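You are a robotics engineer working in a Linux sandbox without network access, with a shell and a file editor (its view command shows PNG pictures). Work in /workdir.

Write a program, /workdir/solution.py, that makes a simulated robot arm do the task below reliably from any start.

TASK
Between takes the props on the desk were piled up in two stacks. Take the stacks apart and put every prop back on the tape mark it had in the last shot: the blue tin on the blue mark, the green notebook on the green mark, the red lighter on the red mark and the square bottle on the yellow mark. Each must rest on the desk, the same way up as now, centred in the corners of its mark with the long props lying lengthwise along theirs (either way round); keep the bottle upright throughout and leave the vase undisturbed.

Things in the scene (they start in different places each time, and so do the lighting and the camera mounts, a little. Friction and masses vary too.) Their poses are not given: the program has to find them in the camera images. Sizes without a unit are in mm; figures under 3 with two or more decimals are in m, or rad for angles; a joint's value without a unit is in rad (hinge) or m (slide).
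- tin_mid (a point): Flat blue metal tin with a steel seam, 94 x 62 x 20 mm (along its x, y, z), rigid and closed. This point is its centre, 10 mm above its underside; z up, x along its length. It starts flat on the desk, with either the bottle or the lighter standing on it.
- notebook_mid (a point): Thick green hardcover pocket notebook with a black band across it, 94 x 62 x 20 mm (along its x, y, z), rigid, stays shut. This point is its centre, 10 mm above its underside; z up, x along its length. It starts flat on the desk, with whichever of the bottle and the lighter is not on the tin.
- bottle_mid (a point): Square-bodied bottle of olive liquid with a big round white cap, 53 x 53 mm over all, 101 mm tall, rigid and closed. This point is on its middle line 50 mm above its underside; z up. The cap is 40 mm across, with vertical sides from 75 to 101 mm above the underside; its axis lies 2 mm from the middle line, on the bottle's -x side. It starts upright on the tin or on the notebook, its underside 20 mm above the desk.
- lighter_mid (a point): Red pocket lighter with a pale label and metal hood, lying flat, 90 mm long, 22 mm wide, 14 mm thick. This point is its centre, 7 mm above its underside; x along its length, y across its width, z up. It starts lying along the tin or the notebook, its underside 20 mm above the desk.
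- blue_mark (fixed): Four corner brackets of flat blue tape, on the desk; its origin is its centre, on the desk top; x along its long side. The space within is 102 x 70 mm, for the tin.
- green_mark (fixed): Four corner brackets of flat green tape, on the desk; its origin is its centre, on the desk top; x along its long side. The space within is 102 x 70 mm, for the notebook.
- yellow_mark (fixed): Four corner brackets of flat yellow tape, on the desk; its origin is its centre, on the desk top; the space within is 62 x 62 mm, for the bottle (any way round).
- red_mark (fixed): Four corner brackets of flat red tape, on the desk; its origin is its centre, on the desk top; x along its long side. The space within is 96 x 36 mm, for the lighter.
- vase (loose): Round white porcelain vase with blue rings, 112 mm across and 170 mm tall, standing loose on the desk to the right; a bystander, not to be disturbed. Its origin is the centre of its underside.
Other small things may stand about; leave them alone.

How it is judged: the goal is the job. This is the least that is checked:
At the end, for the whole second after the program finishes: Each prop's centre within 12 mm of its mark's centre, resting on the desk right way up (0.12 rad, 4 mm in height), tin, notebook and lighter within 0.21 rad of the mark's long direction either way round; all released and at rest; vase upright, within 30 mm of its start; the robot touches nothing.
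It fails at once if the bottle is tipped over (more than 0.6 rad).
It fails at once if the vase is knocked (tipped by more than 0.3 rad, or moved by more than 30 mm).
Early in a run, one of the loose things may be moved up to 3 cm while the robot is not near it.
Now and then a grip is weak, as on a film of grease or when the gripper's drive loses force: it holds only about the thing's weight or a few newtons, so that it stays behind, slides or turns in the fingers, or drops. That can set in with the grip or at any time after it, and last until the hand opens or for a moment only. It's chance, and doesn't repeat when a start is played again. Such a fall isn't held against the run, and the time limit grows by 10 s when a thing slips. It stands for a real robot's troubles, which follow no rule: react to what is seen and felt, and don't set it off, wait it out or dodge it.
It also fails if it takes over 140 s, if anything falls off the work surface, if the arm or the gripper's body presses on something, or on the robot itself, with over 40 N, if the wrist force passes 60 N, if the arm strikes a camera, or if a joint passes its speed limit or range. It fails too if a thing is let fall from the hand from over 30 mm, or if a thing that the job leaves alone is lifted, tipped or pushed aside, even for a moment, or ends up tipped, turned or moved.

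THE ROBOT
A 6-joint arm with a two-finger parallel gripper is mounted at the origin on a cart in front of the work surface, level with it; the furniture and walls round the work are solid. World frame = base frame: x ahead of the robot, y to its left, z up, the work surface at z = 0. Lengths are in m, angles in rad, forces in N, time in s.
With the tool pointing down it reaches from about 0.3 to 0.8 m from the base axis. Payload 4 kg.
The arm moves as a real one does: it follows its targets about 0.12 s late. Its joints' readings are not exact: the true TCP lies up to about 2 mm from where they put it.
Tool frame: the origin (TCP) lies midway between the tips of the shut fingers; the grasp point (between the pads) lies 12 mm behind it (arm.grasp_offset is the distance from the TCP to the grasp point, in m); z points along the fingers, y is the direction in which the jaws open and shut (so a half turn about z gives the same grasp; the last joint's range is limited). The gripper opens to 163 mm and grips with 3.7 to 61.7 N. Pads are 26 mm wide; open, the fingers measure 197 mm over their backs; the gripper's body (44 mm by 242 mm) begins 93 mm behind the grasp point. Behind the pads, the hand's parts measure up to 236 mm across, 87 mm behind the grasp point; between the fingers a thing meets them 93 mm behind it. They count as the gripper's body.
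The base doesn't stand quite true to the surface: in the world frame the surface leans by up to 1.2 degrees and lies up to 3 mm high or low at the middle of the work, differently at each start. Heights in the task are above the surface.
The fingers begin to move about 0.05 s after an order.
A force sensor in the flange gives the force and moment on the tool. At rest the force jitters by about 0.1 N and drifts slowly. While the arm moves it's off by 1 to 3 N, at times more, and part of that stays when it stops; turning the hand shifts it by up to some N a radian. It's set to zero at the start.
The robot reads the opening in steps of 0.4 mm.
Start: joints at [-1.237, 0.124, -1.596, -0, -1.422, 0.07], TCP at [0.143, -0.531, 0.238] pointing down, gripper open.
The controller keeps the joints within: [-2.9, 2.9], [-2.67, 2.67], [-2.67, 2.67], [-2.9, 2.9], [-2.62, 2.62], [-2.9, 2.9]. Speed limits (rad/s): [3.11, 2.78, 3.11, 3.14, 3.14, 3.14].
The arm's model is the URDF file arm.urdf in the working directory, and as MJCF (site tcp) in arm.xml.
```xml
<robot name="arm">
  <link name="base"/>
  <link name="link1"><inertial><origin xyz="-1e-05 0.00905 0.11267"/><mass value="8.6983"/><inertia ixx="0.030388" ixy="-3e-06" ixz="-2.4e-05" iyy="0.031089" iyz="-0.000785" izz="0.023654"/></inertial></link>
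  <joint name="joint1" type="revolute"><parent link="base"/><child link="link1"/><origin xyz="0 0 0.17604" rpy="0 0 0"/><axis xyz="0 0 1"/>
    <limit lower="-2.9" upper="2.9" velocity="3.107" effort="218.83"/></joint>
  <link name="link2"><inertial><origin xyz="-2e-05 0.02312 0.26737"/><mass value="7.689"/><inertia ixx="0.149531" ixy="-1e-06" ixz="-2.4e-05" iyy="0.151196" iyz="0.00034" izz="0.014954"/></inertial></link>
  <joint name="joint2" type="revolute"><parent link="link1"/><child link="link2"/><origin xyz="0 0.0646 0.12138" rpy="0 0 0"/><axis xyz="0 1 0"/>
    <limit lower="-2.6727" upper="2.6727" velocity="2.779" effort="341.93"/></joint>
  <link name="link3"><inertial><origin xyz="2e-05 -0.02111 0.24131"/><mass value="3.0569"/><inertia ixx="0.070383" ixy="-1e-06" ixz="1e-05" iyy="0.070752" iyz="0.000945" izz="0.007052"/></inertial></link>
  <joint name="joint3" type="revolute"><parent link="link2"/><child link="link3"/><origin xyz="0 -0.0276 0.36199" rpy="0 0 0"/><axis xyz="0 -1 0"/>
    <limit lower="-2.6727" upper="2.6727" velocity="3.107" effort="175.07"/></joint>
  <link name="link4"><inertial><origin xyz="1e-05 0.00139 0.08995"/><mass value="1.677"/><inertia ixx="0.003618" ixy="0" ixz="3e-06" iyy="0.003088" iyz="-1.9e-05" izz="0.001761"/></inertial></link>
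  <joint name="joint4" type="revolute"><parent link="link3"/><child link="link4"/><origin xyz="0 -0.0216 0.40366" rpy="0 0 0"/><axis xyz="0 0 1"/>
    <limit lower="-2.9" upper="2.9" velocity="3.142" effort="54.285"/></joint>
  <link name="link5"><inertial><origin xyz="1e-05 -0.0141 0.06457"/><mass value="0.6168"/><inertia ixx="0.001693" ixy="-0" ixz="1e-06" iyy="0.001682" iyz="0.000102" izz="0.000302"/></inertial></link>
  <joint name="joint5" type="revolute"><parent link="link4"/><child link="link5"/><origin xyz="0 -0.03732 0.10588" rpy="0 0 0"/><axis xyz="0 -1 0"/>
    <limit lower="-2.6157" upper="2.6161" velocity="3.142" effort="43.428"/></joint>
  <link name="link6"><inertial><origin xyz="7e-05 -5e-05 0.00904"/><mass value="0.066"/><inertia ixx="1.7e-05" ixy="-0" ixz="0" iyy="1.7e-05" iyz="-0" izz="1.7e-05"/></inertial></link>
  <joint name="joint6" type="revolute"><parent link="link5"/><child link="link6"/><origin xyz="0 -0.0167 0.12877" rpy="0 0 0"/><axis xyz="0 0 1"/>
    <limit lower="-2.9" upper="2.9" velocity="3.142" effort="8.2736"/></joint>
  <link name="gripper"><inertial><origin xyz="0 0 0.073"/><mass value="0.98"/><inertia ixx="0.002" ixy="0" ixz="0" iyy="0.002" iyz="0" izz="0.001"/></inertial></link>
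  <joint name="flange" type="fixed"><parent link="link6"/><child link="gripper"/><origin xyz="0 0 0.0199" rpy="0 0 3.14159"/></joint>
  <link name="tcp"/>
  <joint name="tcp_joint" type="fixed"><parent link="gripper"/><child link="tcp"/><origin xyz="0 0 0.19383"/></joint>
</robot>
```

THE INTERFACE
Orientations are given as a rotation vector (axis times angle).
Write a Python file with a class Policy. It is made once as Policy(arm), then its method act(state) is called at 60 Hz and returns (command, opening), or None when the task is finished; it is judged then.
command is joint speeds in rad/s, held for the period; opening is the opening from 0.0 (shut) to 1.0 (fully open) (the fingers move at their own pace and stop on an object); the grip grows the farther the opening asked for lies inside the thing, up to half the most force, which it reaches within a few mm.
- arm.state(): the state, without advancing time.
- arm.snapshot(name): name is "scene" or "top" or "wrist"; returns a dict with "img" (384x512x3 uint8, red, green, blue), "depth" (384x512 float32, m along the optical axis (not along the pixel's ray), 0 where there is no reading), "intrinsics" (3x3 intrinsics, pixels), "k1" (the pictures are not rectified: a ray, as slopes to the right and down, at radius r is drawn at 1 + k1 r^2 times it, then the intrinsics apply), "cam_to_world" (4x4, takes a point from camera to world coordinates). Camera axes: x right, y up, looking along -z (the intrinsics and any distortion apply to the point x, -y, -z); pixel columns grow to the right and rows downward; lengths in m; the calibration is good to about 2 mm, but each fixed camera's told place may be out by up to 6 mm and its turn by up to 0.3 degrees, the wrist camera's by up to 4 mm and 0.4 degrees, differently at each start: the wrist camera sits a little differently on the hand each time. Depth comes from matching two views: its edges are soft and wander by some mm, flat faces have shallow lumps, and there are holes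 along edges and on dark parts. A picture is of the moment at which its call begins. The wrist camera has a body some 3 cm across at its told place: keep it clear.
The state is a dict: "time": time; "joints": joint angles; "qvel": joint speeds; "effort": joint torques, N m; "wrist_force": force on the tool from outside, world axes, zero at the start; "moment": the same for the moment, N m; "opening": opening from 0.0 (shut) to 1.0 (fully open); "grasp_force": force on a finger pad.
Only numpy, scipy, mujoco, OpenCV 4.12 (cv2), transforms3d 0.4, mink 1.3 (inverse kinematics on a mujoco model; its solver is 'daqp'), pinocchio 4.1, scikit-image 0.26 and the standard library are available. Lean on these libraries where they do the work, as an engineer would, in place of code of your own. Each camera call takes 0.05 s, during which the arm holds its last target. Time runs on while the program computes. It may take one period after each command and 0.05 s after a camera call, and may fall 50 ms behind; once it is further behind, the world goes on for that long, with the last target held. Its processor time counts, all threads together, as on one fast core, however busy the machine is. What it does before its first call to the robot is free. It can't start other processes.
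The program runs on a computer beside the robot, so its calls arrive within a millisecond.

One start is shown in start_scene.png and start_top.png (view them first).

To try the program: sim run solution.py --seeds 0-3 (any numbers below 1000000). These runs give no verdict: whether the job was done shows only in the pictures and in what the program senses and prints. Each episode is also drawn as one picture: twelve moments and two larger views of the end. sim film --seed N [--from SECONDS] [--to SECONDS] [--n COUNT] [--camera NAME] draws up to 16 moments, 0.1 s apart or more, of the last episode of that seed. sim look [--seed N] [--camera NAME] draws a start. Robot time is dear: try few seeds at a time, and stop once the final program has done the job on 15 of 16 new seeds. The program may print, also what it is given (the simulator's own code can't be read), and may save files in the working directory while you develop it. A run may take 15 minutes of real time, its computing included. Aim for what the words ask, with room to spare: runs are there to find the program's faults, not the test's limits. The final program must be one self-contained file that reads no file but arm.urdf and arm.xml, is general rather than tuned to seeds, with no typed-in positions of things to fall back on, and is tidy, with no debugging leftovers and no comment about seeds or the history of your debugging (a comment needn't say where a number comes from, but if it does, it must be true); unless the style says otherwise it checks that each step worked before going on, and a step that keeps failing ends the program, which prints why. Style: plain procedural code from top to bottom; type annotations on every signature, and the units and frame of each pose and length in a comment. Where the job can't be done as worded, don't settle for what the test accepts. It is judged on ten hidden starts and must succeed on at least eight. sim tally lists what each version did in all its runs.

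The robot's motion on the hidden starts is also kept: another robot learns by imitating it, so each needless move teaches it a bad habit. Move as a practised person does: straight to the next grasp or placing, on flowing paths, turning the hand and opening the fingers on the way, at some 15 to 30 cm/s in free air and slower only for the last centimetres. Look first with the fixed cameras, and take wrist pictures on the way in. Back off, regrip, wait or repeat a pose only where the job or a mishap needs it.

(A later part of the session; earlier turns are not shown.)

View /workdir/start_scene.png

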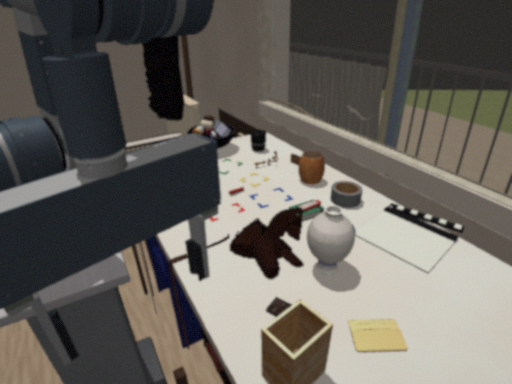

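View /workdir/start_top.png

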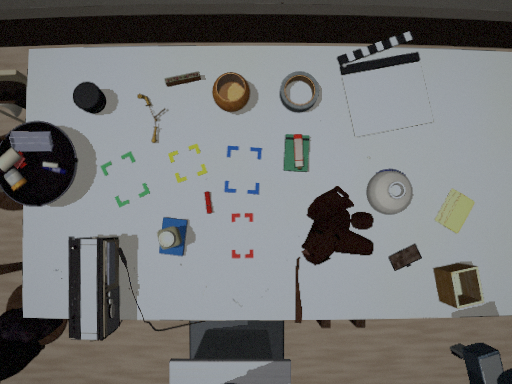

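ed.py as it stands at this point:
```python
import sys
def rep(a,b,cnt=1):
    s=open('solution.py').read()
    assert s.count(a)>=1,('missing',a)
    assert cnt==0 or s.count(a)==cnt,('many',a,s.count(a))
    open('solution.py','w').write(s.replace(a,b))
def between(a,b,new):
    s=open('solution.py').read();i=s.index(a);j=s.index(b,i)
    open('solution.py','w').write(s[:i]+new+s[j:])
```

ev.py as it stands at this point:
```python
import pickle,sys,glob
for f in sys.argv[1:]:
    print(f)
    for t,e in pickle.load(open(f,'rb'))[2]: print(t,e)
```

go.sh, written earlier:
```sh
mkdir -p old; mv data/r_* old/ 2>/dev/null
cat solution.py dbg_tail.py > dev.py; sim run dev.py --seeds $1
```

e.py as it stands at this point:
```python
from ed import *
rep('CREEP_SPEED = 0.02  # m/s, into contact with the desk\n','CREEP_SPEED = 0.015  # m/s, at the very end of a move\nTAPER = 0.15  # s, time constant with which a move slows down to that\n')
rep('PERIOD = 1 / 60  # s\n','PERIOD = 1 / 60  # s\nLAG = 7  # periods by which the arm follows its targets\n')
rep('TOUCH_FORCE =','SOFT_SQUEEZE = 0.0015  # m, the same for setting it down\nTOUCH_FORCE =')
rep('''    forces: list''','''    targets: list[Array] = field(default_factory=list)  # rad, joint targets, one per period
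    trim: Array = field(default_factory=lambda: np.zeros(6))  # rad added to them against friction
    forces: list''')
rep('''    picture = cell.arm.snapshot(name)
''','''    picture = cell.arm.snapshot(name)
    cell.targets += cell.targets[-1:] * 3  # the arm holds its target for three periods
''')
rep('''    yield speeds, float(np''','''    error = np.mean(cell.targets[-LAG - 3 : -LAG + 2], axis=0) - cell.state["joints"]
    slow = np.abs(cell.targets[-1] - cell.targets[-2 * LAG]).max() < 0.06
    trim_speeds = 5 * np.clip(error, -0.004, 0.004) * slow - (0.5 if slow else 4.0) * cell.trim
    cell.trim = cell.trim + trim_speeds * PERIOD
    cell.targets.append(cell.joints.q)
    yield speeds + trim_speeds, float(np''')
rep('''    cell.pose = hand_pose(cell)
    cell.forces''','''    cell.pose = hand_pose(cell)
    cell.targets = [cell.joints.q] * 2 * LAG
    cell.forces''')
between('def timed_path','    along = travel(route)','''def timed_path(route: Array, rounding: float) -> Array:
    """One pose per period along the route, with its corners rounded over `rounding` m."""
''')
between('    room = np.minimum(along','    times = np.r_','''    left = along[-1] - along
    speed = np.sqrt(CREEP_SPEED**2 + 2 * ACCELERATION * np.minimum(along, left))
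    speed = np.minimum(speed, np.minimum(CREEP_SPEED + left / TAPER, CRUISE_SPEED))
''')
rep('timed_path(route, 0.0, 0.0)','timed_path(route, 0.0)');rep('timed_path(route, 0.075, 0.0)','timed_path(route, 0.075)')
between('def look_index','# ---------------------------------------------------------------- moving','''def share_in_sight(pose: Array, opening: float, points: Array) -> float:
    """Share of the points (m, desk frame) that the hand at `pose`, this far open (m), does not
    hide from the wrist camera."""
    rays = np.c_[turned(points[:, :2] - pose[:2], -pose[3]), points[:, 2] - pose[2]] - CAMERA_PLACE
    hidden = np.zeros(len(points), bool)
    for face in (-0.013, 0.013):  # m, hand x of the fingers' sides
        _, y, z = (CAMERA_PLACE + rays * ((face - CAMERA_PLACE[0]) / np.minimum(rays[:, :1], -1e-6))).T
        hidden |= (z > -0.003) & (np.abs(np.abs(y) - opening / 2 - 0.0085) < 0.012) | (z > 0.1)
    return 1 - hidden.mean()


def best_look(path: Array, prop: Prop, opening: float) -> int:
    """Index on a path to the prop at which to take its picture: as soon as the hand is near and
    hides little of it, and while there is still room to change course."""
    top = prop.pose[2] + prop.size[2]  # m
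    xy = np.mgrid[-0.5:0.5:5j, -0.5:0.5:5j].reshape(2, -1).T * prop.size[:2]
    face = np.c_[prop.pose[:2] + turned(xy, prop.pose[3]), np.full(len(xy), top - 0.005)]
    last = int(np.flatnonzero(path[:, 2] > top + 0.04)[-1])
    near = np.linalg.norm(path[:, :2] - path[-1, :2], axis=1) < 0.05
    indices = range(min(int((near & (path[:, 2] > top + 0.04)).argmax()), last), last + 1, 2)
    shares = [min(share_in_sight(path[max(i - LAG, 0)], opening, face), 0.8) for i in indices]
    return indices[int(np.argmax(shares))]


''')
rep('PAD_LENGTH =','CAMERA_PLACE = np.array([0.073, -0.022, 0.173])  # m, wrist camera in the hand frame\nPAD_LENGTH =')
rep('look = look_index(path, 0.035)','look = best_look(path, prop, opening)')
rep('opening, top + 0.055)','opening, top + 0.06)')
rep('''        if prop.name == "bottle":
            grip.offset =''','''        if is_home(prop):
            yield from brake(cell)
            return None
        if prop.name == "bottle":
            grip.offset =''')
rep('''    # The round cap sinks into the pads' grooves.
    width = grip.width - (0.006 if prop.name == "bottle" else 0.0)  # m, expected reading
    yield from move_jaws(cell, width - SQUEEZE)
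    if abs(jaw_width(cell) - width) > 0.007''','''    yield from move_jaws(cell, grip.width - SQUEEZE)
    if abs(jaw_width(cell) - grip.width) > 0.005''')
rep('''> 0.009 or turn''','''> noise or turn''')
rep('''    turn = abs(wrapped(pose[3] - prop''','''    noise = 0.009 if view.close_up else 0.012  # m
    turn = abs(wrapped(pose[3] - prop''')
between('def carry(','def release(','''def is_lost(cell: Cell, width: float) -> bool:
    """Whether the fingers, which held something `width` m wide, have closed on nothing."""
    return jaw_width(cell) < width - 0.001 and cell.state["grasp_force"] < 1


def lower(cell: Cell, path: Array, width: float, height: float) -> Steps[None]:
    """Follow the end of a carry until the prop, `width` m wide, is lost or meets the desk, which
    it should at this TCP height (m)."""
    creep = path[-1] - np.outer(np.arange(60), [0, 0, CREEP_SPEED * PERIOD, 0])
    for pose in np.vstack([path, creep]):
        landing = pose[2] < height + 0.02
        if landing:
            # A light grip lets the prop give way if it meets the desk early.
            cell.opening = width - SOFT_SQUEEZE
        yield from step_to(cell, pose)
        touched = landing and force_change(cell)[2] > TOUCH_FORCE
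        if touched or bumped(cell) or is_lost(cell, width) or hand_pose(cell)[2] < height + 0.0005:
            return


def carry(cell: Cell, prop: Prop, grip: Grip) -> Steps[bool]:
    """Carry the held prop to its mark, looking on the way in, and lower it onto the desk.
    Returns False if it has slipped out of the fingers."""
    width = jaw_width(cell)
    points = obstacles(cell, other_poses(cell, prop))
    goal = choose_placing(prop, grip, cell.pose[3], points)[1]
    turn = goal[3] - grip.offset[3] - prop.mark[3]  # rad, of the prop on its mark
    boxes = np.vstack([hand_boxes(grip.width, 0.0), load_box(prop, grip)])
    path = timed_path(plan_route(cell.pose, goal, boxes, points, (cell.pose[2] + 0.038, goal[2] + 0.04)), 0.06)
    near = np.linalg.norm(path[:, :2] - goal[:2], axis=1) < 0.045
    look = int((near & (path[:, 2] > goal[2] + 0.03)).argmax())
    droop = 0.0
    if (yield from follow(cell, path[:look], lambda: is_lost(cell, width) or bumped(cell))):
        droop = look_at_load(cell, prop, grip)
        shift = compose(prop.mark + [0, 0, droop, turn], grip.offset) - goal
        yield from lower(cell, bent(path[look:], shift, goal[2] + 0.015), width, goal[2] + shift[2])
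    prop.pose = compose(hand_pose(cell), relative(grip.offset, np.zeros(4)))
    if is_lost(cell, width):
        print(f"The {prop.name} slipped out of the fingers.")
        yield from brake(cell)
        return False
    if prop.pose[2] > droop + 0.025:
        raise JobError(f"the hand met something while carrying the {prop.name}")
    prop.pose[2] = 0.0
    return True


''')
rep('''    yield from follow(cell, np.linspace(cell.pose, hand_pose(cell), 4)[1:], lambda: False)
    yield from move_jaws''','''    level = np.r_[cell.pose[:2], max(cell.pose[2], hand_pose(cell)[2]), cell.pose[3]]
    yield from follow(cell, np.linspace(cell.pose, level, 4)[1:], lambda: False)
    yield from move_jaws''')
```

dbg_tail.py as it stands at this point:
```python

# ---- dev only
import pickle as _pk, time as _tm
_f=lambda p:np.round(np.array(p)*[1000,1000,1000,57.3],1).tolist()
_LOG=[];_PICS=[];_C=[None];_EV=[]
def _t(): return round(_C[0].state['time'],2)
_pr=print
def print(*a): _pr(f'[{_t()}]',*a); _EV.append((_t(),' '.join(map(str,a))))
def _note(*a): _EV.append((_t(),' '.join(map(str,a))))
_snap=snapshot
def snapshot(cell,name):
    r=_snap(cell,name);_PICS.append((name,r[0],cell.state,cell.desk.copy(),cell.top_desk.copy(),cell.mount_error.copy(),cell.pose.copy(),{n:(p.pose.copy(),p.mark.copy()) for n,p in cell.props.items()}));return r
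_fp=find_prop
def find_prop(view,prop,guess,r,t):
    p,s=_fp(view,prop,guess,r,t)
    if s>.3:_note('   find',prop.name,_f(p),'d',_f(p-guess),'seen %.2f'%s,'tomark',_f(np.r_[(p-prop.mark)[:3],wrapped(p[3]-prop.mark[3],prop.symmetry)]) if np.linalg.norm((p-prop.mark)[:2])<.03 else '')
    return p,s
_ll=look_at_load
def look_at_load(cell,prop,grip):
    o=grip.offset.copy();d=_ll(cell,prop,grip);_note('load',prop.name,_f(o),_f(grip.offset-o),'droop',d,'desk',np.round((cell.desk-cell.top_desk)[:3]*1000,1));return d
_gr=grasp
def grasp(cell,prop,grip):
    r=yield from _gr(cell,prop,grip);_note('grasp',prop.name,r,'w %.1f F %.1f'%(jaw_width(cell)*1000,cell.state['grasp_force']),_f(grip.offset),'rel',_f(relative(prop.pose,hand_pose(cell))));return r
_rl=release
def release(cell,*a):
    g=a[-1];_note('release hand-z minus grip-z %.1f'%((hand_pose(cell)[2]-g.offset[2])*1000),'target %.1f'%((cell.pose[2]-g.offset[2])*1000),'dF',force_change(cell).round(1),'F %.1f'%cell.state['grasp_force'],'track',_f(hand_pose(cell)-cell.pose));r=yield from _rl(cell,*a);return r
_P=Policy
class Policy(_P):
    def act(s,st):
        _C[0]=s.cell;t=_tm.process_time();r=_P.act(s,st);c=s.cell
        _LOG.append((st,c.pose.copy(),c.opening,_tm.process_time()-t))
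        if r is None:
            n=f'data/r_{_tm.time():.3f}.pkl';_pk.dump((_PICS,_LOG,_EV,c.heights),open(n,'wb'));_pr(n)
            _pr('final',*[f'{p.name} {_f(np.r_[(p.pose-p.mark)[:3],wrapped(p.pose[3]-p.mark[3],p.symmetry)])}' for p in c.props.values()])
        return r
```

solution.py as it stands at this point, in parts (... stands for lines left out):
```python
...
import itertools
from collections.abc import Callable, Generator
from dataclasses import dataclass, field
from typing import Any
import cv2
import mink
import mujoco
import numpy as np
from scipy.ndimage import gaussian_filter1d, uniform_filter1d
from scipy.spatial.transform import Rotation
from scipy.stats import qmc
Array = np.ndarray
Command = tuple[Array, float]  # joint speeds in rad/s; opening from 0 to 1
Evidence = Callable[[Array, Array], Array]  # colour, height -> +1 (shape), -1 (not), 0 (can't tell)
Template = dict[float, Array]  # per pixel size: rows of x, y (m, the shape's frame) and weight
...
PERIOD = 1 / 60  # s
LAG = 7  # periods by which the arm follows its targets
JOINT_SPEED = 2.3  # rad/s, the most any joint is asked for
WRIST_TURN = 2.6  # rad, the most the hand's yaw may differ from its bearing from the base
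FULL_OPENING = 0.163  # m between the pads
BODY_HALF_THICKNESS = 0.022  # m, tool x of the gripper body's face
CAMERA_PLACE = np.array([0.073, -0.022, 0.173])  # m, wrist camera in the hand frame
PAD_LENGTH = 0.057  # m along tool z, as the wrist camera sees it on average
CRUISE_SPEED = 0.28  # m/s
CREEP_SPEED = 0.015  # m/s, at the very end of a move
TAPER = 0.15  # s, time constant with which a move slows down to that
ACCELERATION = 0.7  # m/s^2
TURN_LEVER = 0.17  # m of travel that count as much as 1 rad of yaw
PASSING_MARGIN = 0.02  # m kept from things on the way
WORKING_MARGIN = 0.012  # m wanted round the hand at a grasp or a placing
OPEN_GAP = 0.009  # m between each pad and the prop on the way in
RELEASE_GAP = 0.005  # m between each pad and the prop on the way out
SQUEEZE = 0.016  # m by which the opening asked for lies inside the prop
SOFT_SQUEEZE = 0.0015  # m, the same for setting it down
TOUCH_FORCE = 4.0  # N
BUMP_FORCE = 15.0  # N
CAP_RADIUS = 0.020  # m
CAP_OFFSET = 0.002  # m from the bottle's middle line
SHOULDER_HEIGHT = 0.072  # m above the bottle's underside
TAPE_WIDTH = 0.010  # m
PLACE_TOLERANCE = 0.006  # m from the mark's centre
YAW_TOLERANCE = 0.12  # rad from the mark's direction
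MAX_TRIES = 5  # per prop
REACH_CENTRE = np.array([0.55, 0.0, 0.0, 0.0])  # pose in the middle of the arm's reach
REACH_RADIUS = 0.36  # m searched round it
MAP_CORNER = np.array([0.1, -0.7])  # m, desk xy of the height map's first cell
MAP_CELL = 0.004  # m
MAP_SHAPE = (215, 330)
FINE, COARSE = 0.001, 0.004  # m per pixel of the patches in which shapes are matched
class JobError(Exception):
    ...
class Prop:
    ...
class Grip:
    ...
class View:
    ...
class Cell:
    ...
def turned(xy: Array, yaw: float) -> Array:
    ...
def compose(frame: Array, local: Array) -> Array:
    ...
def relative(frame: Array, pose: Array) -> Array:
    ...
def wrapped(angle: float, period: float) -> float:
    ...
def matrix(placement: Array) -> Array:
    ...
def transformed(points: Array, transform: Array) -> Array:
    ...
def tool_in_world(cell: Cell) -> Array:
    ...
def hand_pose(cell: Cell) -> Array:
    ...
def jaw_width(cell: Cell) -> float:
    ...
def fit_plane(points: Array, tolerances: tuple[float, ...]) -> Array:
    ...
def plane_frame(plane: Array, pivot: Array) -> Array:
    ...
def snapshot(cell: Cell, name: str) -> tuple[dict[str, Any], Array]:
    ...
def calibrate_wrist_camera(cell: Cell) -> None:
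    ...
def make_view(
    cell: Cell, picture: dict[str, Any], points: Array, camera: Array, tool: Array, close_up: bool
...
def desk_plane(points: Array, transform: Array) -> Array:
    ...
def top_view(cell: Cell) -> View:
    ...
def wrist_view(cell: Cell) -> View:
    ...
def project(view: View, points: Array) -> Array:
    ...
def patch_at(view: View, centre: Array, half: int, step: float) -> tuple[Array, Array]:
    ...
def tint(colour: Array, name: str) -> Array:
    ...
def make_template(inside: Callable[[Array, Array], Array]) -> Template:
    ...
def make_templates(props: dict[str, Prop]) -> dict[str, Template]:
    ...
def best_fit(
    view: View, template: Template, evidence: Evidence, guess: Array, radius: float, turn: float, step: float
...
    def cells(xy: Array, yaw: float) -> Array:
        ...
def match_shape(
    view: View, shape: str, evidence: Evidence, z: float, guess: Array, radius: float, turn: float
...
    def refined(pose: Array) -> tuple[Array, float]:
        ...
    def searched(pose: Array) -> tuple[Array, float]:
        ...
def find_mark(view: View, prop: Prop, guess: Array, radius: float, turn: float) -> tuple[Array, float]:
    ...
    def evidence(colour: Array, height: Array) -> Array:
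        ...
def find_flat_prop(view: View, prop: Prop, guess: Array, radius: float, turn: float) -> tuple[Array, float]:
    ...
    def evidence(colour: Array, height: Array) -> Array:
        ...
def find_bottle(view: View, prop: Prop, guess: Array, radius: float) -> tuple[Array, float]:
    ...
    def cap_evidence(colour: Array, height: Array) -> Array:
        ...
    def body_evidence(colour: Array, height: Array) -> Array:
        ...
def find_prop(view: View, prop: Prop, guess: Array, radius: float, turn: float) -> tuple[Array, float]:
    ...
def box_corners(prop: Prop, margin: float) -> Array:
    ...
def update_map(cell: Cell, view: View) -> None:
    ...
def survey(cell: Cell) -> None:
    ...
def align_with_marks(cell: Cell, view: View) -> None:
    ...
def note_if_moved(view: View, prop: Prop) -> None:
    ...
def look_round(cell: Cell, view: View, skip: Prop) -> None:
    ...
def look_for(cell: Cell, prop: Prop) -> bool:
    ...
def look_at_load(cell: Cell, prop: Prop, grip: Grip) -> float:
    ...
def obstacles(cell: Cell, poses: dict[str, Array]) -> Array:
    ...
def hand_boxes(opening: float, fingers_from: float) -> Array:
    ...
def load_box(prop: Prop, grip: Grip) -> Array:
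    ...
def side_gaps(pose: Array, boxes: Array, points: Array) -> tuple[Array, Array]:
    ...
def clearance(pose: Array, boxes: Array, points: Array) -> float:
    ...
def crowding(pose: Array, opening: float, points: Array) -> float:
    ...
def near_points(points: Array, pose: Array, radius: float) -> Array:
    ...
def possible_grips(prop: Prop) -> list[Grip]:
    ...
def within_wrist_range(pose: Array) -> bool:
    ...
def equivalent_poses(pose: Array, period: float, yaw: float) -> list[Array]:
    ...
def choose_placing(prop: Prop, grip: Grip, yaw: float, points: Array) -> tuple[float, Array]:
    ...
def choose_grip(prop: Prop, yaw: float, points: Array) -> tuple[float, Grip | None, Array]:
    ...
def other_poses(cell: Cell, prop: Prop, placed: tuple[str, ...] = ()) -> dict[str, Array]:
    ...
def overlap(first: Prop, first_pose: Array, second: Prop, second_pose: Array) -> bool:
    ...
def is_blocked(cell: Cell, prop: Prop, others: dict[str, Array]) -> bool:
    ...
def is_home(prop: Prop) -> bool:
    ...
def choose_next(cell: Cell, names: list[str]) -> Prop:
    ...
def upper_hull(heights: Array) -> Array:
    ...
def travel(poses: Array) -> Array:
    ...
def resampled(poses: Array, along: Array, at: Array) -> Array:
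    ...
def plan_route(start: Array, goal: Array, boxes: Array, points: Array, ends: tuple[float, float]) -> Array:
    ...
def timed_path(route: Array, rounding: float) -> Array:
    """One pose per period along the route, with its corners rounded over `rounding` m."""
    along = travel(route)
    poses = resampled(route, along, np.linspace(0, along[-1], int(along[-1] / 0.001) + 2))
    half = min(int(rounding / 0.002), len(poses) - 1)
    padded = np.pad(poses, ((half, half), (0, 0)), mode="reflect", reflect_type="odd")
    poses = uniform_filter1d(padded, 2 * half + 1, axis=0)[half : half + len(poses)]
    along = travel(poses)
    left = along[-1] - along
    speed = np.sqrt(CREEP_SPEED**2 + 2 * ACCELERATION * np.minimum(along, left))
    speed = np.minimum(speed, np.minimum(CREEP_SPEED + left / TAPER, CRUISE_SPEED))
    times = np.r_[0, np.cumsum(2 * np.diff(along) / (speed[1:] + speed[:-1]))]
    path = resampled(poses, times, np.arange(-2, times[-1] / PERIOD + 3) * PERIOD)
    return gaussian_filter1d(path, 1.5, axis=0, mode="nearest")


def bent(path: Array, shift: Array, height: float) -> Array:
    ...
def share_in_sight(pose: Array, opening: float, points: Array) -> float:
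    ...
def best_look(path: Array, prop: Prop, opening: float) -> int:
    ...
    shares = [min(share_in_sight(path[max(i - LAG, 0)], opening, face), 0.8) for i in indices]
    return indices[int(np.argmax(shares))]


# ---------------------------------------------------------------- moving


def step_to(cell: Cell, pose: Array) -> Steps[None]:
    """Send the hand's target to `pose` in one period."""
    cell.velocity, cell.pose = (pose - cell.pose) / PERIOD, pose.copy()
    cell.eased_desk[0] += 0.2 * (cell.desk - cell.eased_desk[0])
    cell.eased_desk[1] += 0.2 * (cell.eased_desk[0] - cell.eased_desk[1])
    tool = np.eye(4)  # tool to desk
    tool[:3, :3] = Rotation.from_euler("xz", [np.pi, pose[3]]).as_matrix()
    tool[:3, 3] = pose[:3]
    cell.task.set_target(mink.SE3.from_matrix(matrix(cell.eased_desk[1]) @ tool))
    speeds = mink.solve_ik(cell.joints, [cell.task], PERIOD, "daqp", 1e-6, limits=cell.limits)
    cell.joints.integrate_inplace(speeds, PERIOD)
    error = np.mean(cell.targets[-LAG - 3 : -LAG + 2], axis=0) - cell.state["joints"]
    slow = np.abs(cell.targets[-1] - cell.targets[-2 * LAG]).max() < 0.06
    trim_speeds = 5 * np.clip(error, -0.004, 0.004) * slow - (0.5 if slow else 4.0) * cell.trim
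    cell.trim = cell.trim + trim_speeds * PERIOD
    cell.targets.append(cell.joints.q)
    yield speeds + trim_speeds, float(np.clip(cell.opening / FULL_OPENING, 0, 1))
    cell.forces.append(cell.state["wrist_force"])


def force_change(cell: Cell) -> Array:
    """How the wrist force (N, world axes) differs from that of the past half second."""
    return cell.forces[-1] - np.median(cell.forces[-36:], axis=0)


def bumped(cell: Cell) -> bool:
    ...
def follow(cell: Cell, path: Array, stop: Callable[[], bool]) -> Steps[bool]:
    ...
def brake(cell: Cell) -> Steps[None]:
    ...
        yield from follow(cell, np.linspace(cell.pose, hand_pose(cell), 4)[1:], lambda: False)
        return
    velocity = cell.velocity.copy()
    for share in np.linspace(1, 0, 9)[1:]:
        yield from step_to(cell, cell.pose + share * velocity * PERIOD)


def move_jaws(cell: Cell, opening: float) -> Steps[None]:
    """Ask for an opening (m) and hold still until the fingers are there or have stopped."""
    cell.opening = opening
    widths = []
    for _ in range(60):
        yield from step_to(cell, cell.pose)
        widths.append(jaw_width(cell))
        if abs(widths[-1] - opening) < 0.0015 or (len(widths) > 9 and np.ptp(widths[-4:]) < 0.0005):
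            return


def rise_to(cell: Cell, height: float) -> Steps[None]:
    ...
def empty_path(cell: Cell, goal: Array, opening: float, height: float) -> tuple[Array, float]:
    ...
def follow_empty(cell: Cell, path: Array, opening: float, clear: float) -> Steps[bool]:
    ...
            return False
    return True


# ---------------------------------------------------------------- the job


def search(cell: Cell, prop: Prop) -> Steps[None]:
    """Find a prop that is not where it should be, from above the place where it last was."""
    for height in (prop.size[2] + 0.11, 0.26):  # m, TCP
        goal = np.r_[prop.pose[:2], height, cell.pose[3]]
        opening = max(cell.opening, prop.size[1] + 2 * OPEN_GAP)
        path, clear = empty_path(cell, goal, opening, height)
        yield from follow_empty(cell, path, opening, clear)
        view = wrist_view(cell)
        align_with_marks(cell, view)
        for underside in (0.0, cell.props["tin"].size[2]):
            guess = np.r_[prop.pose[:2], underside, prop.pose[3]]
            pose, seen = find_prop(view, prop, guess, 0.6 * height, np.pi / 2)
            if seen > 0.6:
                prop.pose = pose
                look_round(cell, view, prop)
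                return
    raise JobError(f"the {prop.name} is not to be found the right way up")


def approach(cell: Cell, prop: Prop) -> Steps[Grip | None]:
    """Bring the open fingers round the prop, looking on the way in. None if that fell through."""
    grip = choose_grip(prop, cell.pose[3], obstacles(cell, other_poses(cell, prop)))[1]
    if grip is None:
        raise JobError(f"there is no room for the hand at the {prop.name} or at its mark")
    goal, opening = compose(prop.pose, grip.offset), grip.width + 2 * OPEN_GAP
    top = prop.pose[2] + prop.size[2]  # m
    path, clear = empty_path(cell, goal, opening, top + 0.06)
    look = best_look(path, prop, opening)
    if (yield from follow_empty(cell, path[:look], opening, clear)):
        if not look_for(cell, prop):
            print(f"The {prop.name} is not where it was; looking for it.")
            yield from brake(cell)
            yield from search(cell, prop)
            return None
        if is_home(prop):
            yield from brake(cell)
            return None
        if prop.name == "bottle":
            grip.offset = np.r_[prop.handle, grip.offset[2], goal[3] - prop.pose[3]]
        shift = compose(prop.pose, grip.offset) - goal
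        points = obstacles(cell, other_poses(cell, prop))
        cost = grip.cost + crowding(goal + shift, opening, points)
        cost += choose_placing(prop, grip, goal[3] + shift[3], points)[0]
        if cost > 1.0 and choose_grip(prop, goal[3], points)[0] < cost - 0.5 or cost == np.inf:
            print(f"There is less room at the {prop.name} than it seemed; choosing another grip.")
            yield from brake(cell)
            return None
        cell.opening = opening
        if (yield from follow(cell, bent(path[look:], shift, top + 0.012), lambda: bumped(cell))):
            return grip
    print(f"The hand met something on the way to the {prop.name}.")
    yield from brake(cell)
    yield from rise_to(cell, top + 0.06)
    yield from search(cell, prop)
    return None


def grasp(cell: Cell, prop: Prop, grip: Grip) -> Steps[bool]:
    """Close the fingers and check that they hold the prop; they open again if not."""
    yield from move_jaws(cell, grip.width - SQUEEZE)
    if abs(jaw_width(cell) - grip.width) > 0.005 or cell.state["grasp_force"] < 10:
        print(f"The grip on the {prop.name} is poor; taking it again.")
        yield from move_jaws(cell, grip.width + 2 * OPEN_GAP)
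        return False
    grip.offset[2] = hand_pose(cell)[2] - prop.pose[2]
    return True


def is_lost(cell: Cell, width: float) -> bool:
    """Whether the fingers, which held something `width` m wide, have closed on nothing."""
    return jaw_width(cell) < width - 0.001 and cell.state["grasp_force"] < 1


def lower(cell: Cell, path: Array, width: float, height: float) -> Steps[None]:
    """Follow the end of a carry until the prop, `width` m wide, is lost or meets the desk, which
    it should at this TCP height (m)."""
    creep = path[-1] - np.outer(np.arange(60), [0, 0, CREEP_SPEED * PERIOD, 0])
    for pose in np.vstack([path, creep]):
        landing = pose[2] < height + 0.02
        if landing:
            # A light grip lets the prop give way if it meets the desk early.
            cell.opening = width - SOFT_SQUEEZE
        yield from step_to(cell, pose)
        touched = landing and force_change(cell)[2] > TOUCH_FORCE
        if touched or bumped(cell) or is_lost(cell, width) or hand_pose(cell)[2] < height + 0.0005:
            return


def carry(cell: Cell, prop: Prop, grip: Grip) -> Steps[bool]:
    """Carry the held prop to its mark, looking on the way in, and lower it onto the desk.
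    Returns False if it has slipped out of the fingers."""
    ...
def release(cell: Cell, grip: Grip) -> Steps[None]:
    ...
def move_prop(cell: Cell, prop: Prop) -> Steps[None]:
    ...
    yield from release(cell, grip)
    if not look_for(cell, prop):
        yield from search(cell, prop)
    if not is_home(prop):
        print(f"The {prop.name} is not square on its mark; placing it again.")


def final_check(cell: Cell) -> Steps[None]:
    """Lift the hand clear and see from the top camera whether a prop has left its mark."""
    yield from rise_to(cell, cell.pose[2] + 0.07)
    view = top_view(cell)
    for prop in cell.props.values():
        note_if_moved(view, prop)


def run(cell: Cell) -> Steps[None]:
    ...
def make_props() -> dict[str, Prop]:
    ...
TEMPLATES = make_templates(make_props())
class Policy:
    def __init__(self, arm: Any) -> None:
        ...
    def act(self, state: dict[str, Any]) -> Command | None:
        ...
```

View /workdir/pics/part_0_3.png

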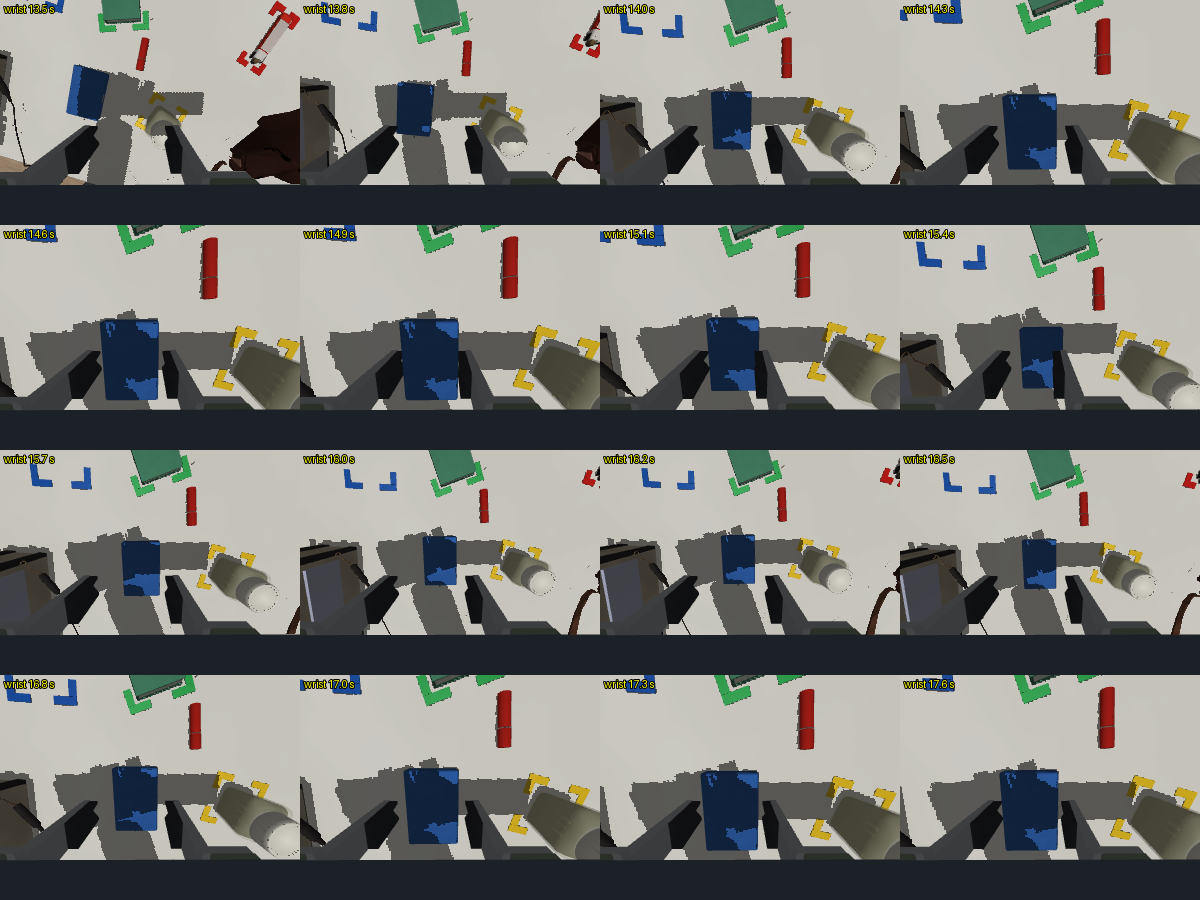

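```bash
cd /workdir; cat > e.py <<'E'
from ed import *
between('def step_to','def force_change','''def step_to(cell: Cell, pose: Array, halting: bool = False) -> Steps[None]:
    """Send the hand's target to `pose` in one period. While the arm is slow, a trim works off
    what its joints lag through friction; `halting` drops the trim."""
    cell.velocity, cell.pose = (pose - cell.pose) / PERIOD, pose.copy()
    cell.eased_desk[0] += 0.2 * (cell.desk - cell.eased_desk[0])
    cell.eased_desk[1] += 0.2 * (cell.eased_desk[0] - cell.eased_desk[1])
    tool = np.eye(4)  # tool to desk
    tool[:3, :3] = Rotation.from_euler("xz", [np.pi, pose[3]]).as_matrix()
    tool[:3, 3] = pose[:3]
    cell.task.set_target(mink.SE3.from_matrix(matrix(cell.eased_desk[1]) @ tool))
    speeds = mink.solve_ik(cell.joints, [cell.task], PERIOD, "daqp", 1e-6, limits=cell.limits)
    cell.joints.integrate_inplace(speeds, PERIOD)
    if halting:
        trim_speeds = -0.4 * cell.trim / PERIOD
        cell.targets = [cell.joints.q] * 2 * LAG
    elif np.abs(cell.targets[-1] - cell.targets[-2 * LAG]).max() < 0.06:
        error = np.mean(cell.targets[-LAG - 3 : -LAG + 2], axis=0) - cell.state["joints"]
        trim_speeds = 4 * np.clip(error, -0.004, 0.004) - 0.5 * cell.trim
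    else:
        trim_speeds = -4 * cell.trim
    cell.trim = cell.trim + trim_speeds * PERIOD
    cell.targets.append(cell.joints.q)
    yield speeds + trim_speeds, float(np.clip(cell.opening / FULL_OPENING, 0, 1))
    cell.forces.append(cell.state["wrist_force"])


''')
between('def brake','def move_jaws','''def halt(cell: Cell) -> Steps[None]:
    """Bring the target back to where the hand is, so that the arm stops pressing on."""
    for pose in np.linspace(cell.pose, hand_pose(cell), 4)[1:]:
        yield from step_to(cell, pose, halting=True)


def brake(cell: Cell) -> Steps[None]:
    """Come to rest: gently in free air, at once if the hand has met something."""
    if bumped(cell):
        yield from halt(cell)
        cell.forces = cell.forces[-1:]
        return
    velocity = cell.velocity.copy()
    for share in np.linspace(1, 0, 9)[1:]:
        yield from step_to(cell, cell.pose + share * velocity * PERIOD)


def with_creep(path: Array) -> Array:
    """The path, run on straight down for a second at creeping speed."""
    return np.vstack([path, path[-1] - np.outer(np.arange(1, 61), [0, 0, CREEP_SPEED * PERIOD, 0])])


''')
rep('''    path = resampled(poses, times, np.arange(-2, times[-1] / PERIOD + 3) * PERIOD)
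''','''    path = resampled(poses, times, np.arange(-2, times[-1] / PERIOD + 1) * PERIOD)
''')
rep('''        yield from step_to(cell, cell.pose)
        widths''','''        yield from step_to(cell, cell.pose, halting=True)
        widths''')
rep('''        if abs(widths[-1] - opening) < 0.0015 or (len(widths) > 9 and np.ptp(widths[-4:]) < 0.0005):
            return
''','''        stopped = np.ptp(widths[-3:]) < 0.0005 and (len(widths) > 12 or cell.state["grasp_force"] > 10)
        if abs(widths[-1] - opening) < 0.002 or (stopped and len(widths) > 2 and opening < widths[-1]):
            break
    cell.forces = cell.forces[-1:]
''')
rep('''    last = int(np.flatnonzero(path[:, 2] > top + 0.04)[-1])
''','''    high = path[:, 2] >= min(top + 0.04, path[:, 2].max())
    last = int(np.flatnonzero(high)[-1])
''')
rep('(near & (path[:, 2] > top + 0.04))','(near & high)')
between('def search(','def is_lost','''def search(cell: Cell, prop: Prop) -> Steps[None]:
    """Find a prop that is not where it should be, from above the place where it last was."""
    for height, radius in ((prop.pose[2] + prop.size[2] + 0.06, 0.1), (0.24, 0.2)):  # m: TCP, searched
        goal = np.r_[prop.pose[:2], min(height, prop.size[2] + 0.08) if radius < 0.2 else height, cell.pose[3]]
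        goal[2] = max(goal[2], cell.pose[2])
        opening = max(cell.opening, prop.size[1] + 2 * OPEN_GAP)
        path, clear = empty_path(cell, goal, opening, goal[2])
        yield from follow_empty(cell, path, opening, clear)
        view = wrist_view(cell)
        align_with_marks(cell, view)
        guesses = [np.r_[prop.pose[:2], z, prop.pose[3]] for z in (0.0, cell.props["tin"].size[2])]
        pose, seen = max((find_prop(view, prop, g, radius, np.pi / 2) for g in guesses), key=lambda f: f[1])
        if seen > 0.45:
            prop.pose = pose
            look_round(cell, view, prop)
            return
    raise JobError(f"the {prop.name} is not to be found the right way up")


def descend(cell: Cell, path: Array) -> Steps[bool]:
    """Follow a path until the hand is down at its end. False if the hand meets something."""
    end = path[-1, 2]  # m
    yield from follow(cell, with_creep(path), lambda: bumped(cell) or hand_pose(cell)[2] < end + 0.0015)
    return not bumped(cell)


def has_room(cell: Cell, prop: Prop, grip: Grip) -> bool:
    """Whether the grip still suits the prop's pose and the height map, or none suits them better."""
    points = obstacles(cell, other_poses(cell, prop))
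    pose = compose(prop.pose, grip.offset)
    cost = grip.cost + crowding(pose, grip.width + 2 * OPEN_GAP, points)
    cost += choose_placing(prop, grip, pose[3], points)[0]
    return cost < 1.0 or cost < choose_grip(prop, pose[3], points)[0] + 0.5


def approach(cell: Cell, prop: Prop) -> Steps[Grip | None]:
    """Bring the open fingers round the prop, looking on the way in. None if that fell through."""
    grip = choose_grip(prop, cell.pose[3], obstacles(cell, other_poses(cell, prop)))[1]
    if grip is None:
        raise JobError(f"there is no room for the hand at the {prop.name} or at its mark")
    goal, opening = compose(prop.pose, grip.offset), grip.width + 2 * OPEN_GAP
    if (np.abs(relative(goal, cell.pose)) < [0.015, 0.006, 0.012, 0.15]).all():
        # The fingers are round the prop already.
        cell.opening = opening
        yield from follow(cell, np.linspace(cell.pose, goal, 20), lambda: False)
        yield from follow(cell, np.tile(goal, (LAG, 1)), lambda: False)
        return grip
    top = prop.pose[2] + prop.size[2]  # m
    path, clear = empty_path(cell, goal, opening, top + 0.06)
    look = best_look(path, prop, opening)
    if (yield from follow_empty(cell, path[:look], opening, clear)):
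        if not look_for(cell, prop):
            print(f"The {prop.name} is not where it was; looking for it.")
            yield from brake(cell)
            yield from search(cell, prop)
            return None
        if prop.name == "bottle":
            grip.offset = np.r_[prop.handle, grip.offset[2], goal[3] - prop.pose[3]]
        if is_home(prop) or not has_room(cell, prop, grip):
            print(f"The {prop.name} does not lie as it seemed; planning again.")
            yield from brake(cell)
            return None
        cell.opening = opening
        if (yield from descend(cell, bent(path[look:], compose(prop.pose, grip.offset) - goal, top + 0.012))):
            return grip
    print(f"The hand met something on the way to the {prop.name}.")
    yield from brake(cell)
    yield from rise_to(cell, top + 0.06)
    yield from search(cell, prop)
    return None


def grasp(cell: Cell, prop: Prop, grip: Grip) -> Steps[bool]:
    """Close the fingers and check that they hold the prop; they open again if not."""
    cell.opening = grip.width - SQUEEZE
    yield from halt(cell)
    yield from move_jaws(cell, cell.opening)
    if abs(jaw_width(cell) - grip.width) > 0.005 or cell.state["grasp_force"] < 10:
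        print(f"The grip on the {prop.name} is poor; taking it again.")
        yield from move_jaws(cell, grip.width + 2 * OPEN_GAP)
        return False
    grip.offset[2] = hand_pose(cell)[2] - prop.pose[2]
    return True


''')
between('def lower(','def final_check','''def lower(cell: Cell, path: Array, width: float) -> Steps[bool]:
    """Follow the end of a carry, which should bring the prop, `width` m wide, onto the desk.
    Returns whether it is down."""
    end = path[-1, 2]  # m
    for pose in with_creep(path):
        landing = pose[2] < end + 0.015
        if landing:
            # A light grip lets the prop give way if it meets the desk early.
            cell.opening = width - SOFT_SQUEEZE
        yield from step_to(cell, pose)
        if is_lost(cell, width):
            return False
        if hand_pose(cell)[2] < end + 0.0008 or (landing and force_change(cell)[2] > TOUCH_FORCE):
            return True
        if bumped(cell):
            return hand_pose(cell)[2] < end + 0.025
    return True


def carry_once(cell: Cell, prop: Prop, grip: Grip, width: float) -> Steps[bool]:
    """Carry the prop, `width` m wide, to its mark, looking on the way in, and lower it.
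    Returns whether it is down."""
    points = obstacles(cell, other_poses(cell, prop))
    goal = choose_placing(prop, grip, cell.pose[3], points)[1]
    turn = goal[3] - grip.offset[3] - prop.mark[3]  # rad, of the prop on its mark
    boxes = np.vstack([hand_boxes(grip.width, 0.0), load_box(prop, grip)])
    route = plan_route(cell.pose, goal, boxes, points, (cell.pose[2] + 0.038, goal[2] + 0.04))
    path = timed_path(route, 0.06)
    near = np.linalg.norm(path[:, :2] - goal[:2], axis=1) < 0.045
    look = int((near & (path[:, 2] > goal[2] + 0.03)).argmax())
    if not (yield from follow(cell, path[:look], lambda: is_lost(cell, width) or bumped(cell))):
        return False
    droop = look_at_load(cell, prop, grip)
    shift = compose(prop.mark + [0, 0, droop, turn], grip.offset) - goal
    return (yield from lower(cell, bent(path[look:], shift, goal[2] + 0.015), width))


def carry(cell: Cell, prop: Prop, grip: Grip) -> Steps[bool]:
    """Bring the held prop down on its mark. Returns False if it slips out of the fingers."""
    width = jaw_width(cell)
    for _ in range(3):
        down = yield from carry_once(cell, prop, grip, width)
        prop.pose = compose(hand_pose(cell), relative(grip.offset, np.zeros(4)))
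        if down:
            prop.pose[2] = 0.0
            return True
        yield from brake(cell)
        if is_lost(cell, width):
            print(f"The {prop.name} slipped out of the fingers.")
            return False
        print(f"The hand met something while carrying the {prop.name}; going higher.")
        cell.opening = grip.width - SQUEEZE
    raise JobError(f"the way to the {prop.tape} mark is blocked")


def release(cell: Cell, grip: Grip) -> Steps[None]:
    """Stop on the spot while the fingers open."""
    cell.opening = grip.width + 2 * RELEASE_GAP
    yield from halt(cell)
    yield from move_jaws(cell, cell.opening)


def move_prop(cell: Cell, prop: Prop) -> Steps[None]:
    """One try at moving a prop to its mark. Afterwards its pose is the one last seen."""
    grip = yield from approach(cell, prop)
    if grip is None:
        return
    gripped = yield from grasp(cell, prop, grip)
    if gripped:
        if not (yield from carry(cell, prop, grip)):
            yield from search(cell, prop)
            return
        yield from release(cell, grip)
    if not look_for(cell, prop):
        yield from search(cell, prop)
    if gripped and not is_home(prop):
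        print(f"The {prop.name} is not square on its mark; placing it again.")


''')
rep('''    for height, radius in ((prop.pose[2] + prop.size[2] + 0.06, 0.1), (0.24, 0.2)):  # m: TCP, searched
        goal = np.r_[prop.pose[:2], min(height, prop.size[2] + 0.08) if radius < 0.2 else height, cell.pose[3]]
        goal[2] = max(goal[2], cell.pose[2])
''','''    prop.pose[2] = min(prop.pose[2], cell.props["tin"].size[2])
    for height, radius in ((prop.size[2] + 0.07, 0.1), (0.24, 0.2)):  # m: of the TCP, searched
        goal = np.r_[prop.pose[:2], max(height, cell.pose[2]), cell.pose[3]]
''')
s=open('dbg_tail.py').read()
s=s.replace("r=_P.act(s,st);c=s.cell","c=s.cell\n        try: r=_P.act(s,st)\n        except Exception:\n            import traceback;_pr(traceback.format_exc());r=None")
open('dbg_tail.py','w').write(s)
E
python e.py; sh go.sh 2-3; python ev.py data/r_* | grep -v find
```

```text
seed 2: ran (22.13 s, 0.17 s of it while the program computed)
  peaks (forces smoothed over 0.04 s; joint_speed as a share of its limit): {'wrist_N': 31.23, 'joint_speed': 0.3}
  printed:
    [10.67] The bottle is not square on its mark; placing it again.
    [20.78] All four props are on their marks.
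    data/r_1799218552.843.pkl
    final tin [-2.5, -0.6, 0.0, 0.0] notebook [-2.8, 1.9, 0.0, -0.1] lighter [0.8, -0.7, 0.0, -1.0] bottle [-0.2, 1.6, 0.0, -5.2]
seed 3: ran (18.86 s, 0.19 s of it while the program computed)
  peaks (forces smoothed over 0.04 s; joint_speed as a share of its limit): {'wrist_N': 15.24, 'joint_speed': 0.39}
  printed:
    [17.45] All four props are on their marks.
    data/r_1799218535.654.pkl
    final tin [-1.8, 1.6, 0.0, 0.0] notebook [-2.6, -0.8, 0.0, 0.1] lighter [0.6, -0.1, 0.0, -0.1] bottle [-0.7, 0.4, 0.0, -2.4]
seed 2 drawn, picture: /workdir/pics/film_13_2.png
seed 3 drawn, picture: /workdir/pics/film_13_3.png
2 run
data/r_1799218535.654.pkl
4.05 grasp lighter True w 21.4 F 30.8 [0.0, 0.0, 3.6, 0.0] rel [0.6, -0.1, 3.6, 0.1]
4.7 load lighter [0.0, 0.0, 3.6, 0.0] [-0.6, -0.0, -0.6, 0.0] droop 0.0004809715546814475 desk [ 0.6  5.9 -3.3]
5.38 release hand-z minus grip-z 1.3 target -0.1 dF [ 0.2 -0.2  0.5] F 30.8 track [-0.1, 0.3, 1.5, 0.1]
7.28 grasp notebook True w 61.8 F 30.8 [0.0, 0.0, 5.2, 0.0] rel [0.3, -0.4, 5.2, -0.0]
8.07 load notebook [0.0, 0.0, 5.2, 0.0] [-1.9, -0.0, 0.0, 0.0] droop 0.0004401842314833599 desk [ 0.6  6.3 -2.7]
8.78 release hand-z minus grip-z 0.6 target 0.0 dF [-0.5  0.1 -0.8] F 30.8 track [-0.6, -0.3, 0.6, 0.1]
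11.08 grasp bottle True w 39.7 F 29.9 [-1.8, 0.4, 79.1, 40.2] rel [-1.5, 0.6, 79.1, 40.2]
11.78 load bottle [-1.8, 0.4, 79.1, 40.2] [-0.0, -0.0, 1.8, 0.0] droop 1.8265269416402855e-05 desk [ 0.5  6.1 -3. ]
12.47 release hand-z minus grip-z 0.7 target -0.4 dF [-0.6 -0.1 -0.8] F 29.9 track [-0.4, 0.6, 1.1, 0.1]
14.65 grasp tin True w 61.8 F 30.8 [0.0, 0.0, 4.3, 0.0] rel [-0.3, 0.1, 4.3, 0.1]
15.65 load tin [0.0, 0.0, 4.3, 0.0] [-1.8, -0.0, -0.0, 0.0] droop 0.00025310605376261563 desk [ 0.9  7.  -2.2]
16.45 release hand-z minus grip-z 1.1 target -1.9 dF [-0.4  0.3  0.3] F 30.8 track [0.5, 0.8, 3.0, 0.0]
17.45 All four props are on their marks.
data/r_1799218552.843.pkl
3.77 grasp lighter True w 21.4 F 30.8 [0.0, 0.0, 4.1, 0.0] rel [0.6, 0.4, 4.1, 0.0]
4.68 load lighter [0.0, 0.0, 4.1, 0.0] [-1.5, 0.0, -0.4, 0.0] droop 8.19640647339075e-05 desk [-3.3  0.1 -7.1]
5.5 release hand-z minus grip-z 0.9 target -2.3 dF [-0.8 -0.1  0.6] F 11.7 track [0.6, -1.1, 3.1, -0.0]
8.12 grasp bottle True w 40.0 F 29.0 [-1.4, -0.6, 79.4, 40.8] rel [-0.9, -0.2, 79.4, 40.7]
9.85 load bottle [-1.4, -0.6, 79.4, 40.8] [0.0, 0.0, 6.4, 0.0] droop 0.0005699831382182112 desk [-4.3 -1.3 -7. ]
10.5 release hand-z minus grip-z 1.5 target 0.5 dF [-0.6  0.8 -0.6] F 30.8 track [-0.8, 0.5, 1.0, 0.1]
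10.67 The bottle is not square on its mark; placing it again.
11.38 grasp bottle True w 40.0 F 30.6 [-1.3, 1.5, 78.6, 30.0] rel [-1.7, 1.3, 78.6, 30.3]
11.7 load bottle [-1.3, 1.5, 78.6, 30.0] [0.0, -0.0, 1.4, 0.0] droop 2.1343444190992787e-05 desk [-5.3 -0.1 -6.8]
12.27 release hand-z minus grip-z 0.6 target -0.4 dF [ 0.2 -0.7 -0.8] F 30.3 track [-0.4, 0.1, 1.0, -0.1]
14.73 grasp notebook True w 61.8 F 30.8 [0.0, 0.0, 4.6, 0.0] rel [-0.3, 0.1, 4.6, -0.0]
15.47 load notebook [0.0, 0.0, 4.6, 0.0] [-2.9, 0.0, 0.1, 0.0] droop 0.0005673181201970172 desk [-4.3  2.4 -7.1]
16.13 release hand-z minus grip-z 0.9 target 0.7 dF [-0.8 -0.3 -1.7] F 30.8 track [-1.7, -0.9, 0.2, 0.1]
18.47 grasp tin True w 61.8 F 30.8 [0.0, 0.0, 4.1, 0.0] rel [-0.6, 0.8, 4.1, 0.1]
19.17 load tin [0.0, 0.0, 4.1, 0.0] [-1.9, -0.0, 0.1, 0.0] droop 0.0003314415013373787 desk [-2.9 -2.  -7.6]
19.78 release hand-z minus grip-z 0.3 target 0.5 dF [-0.3  0.3  1. ] F 30.8 track [-1.9, -0.3, -0.3, 0.1]
20.78 All four props are on their marks.
```

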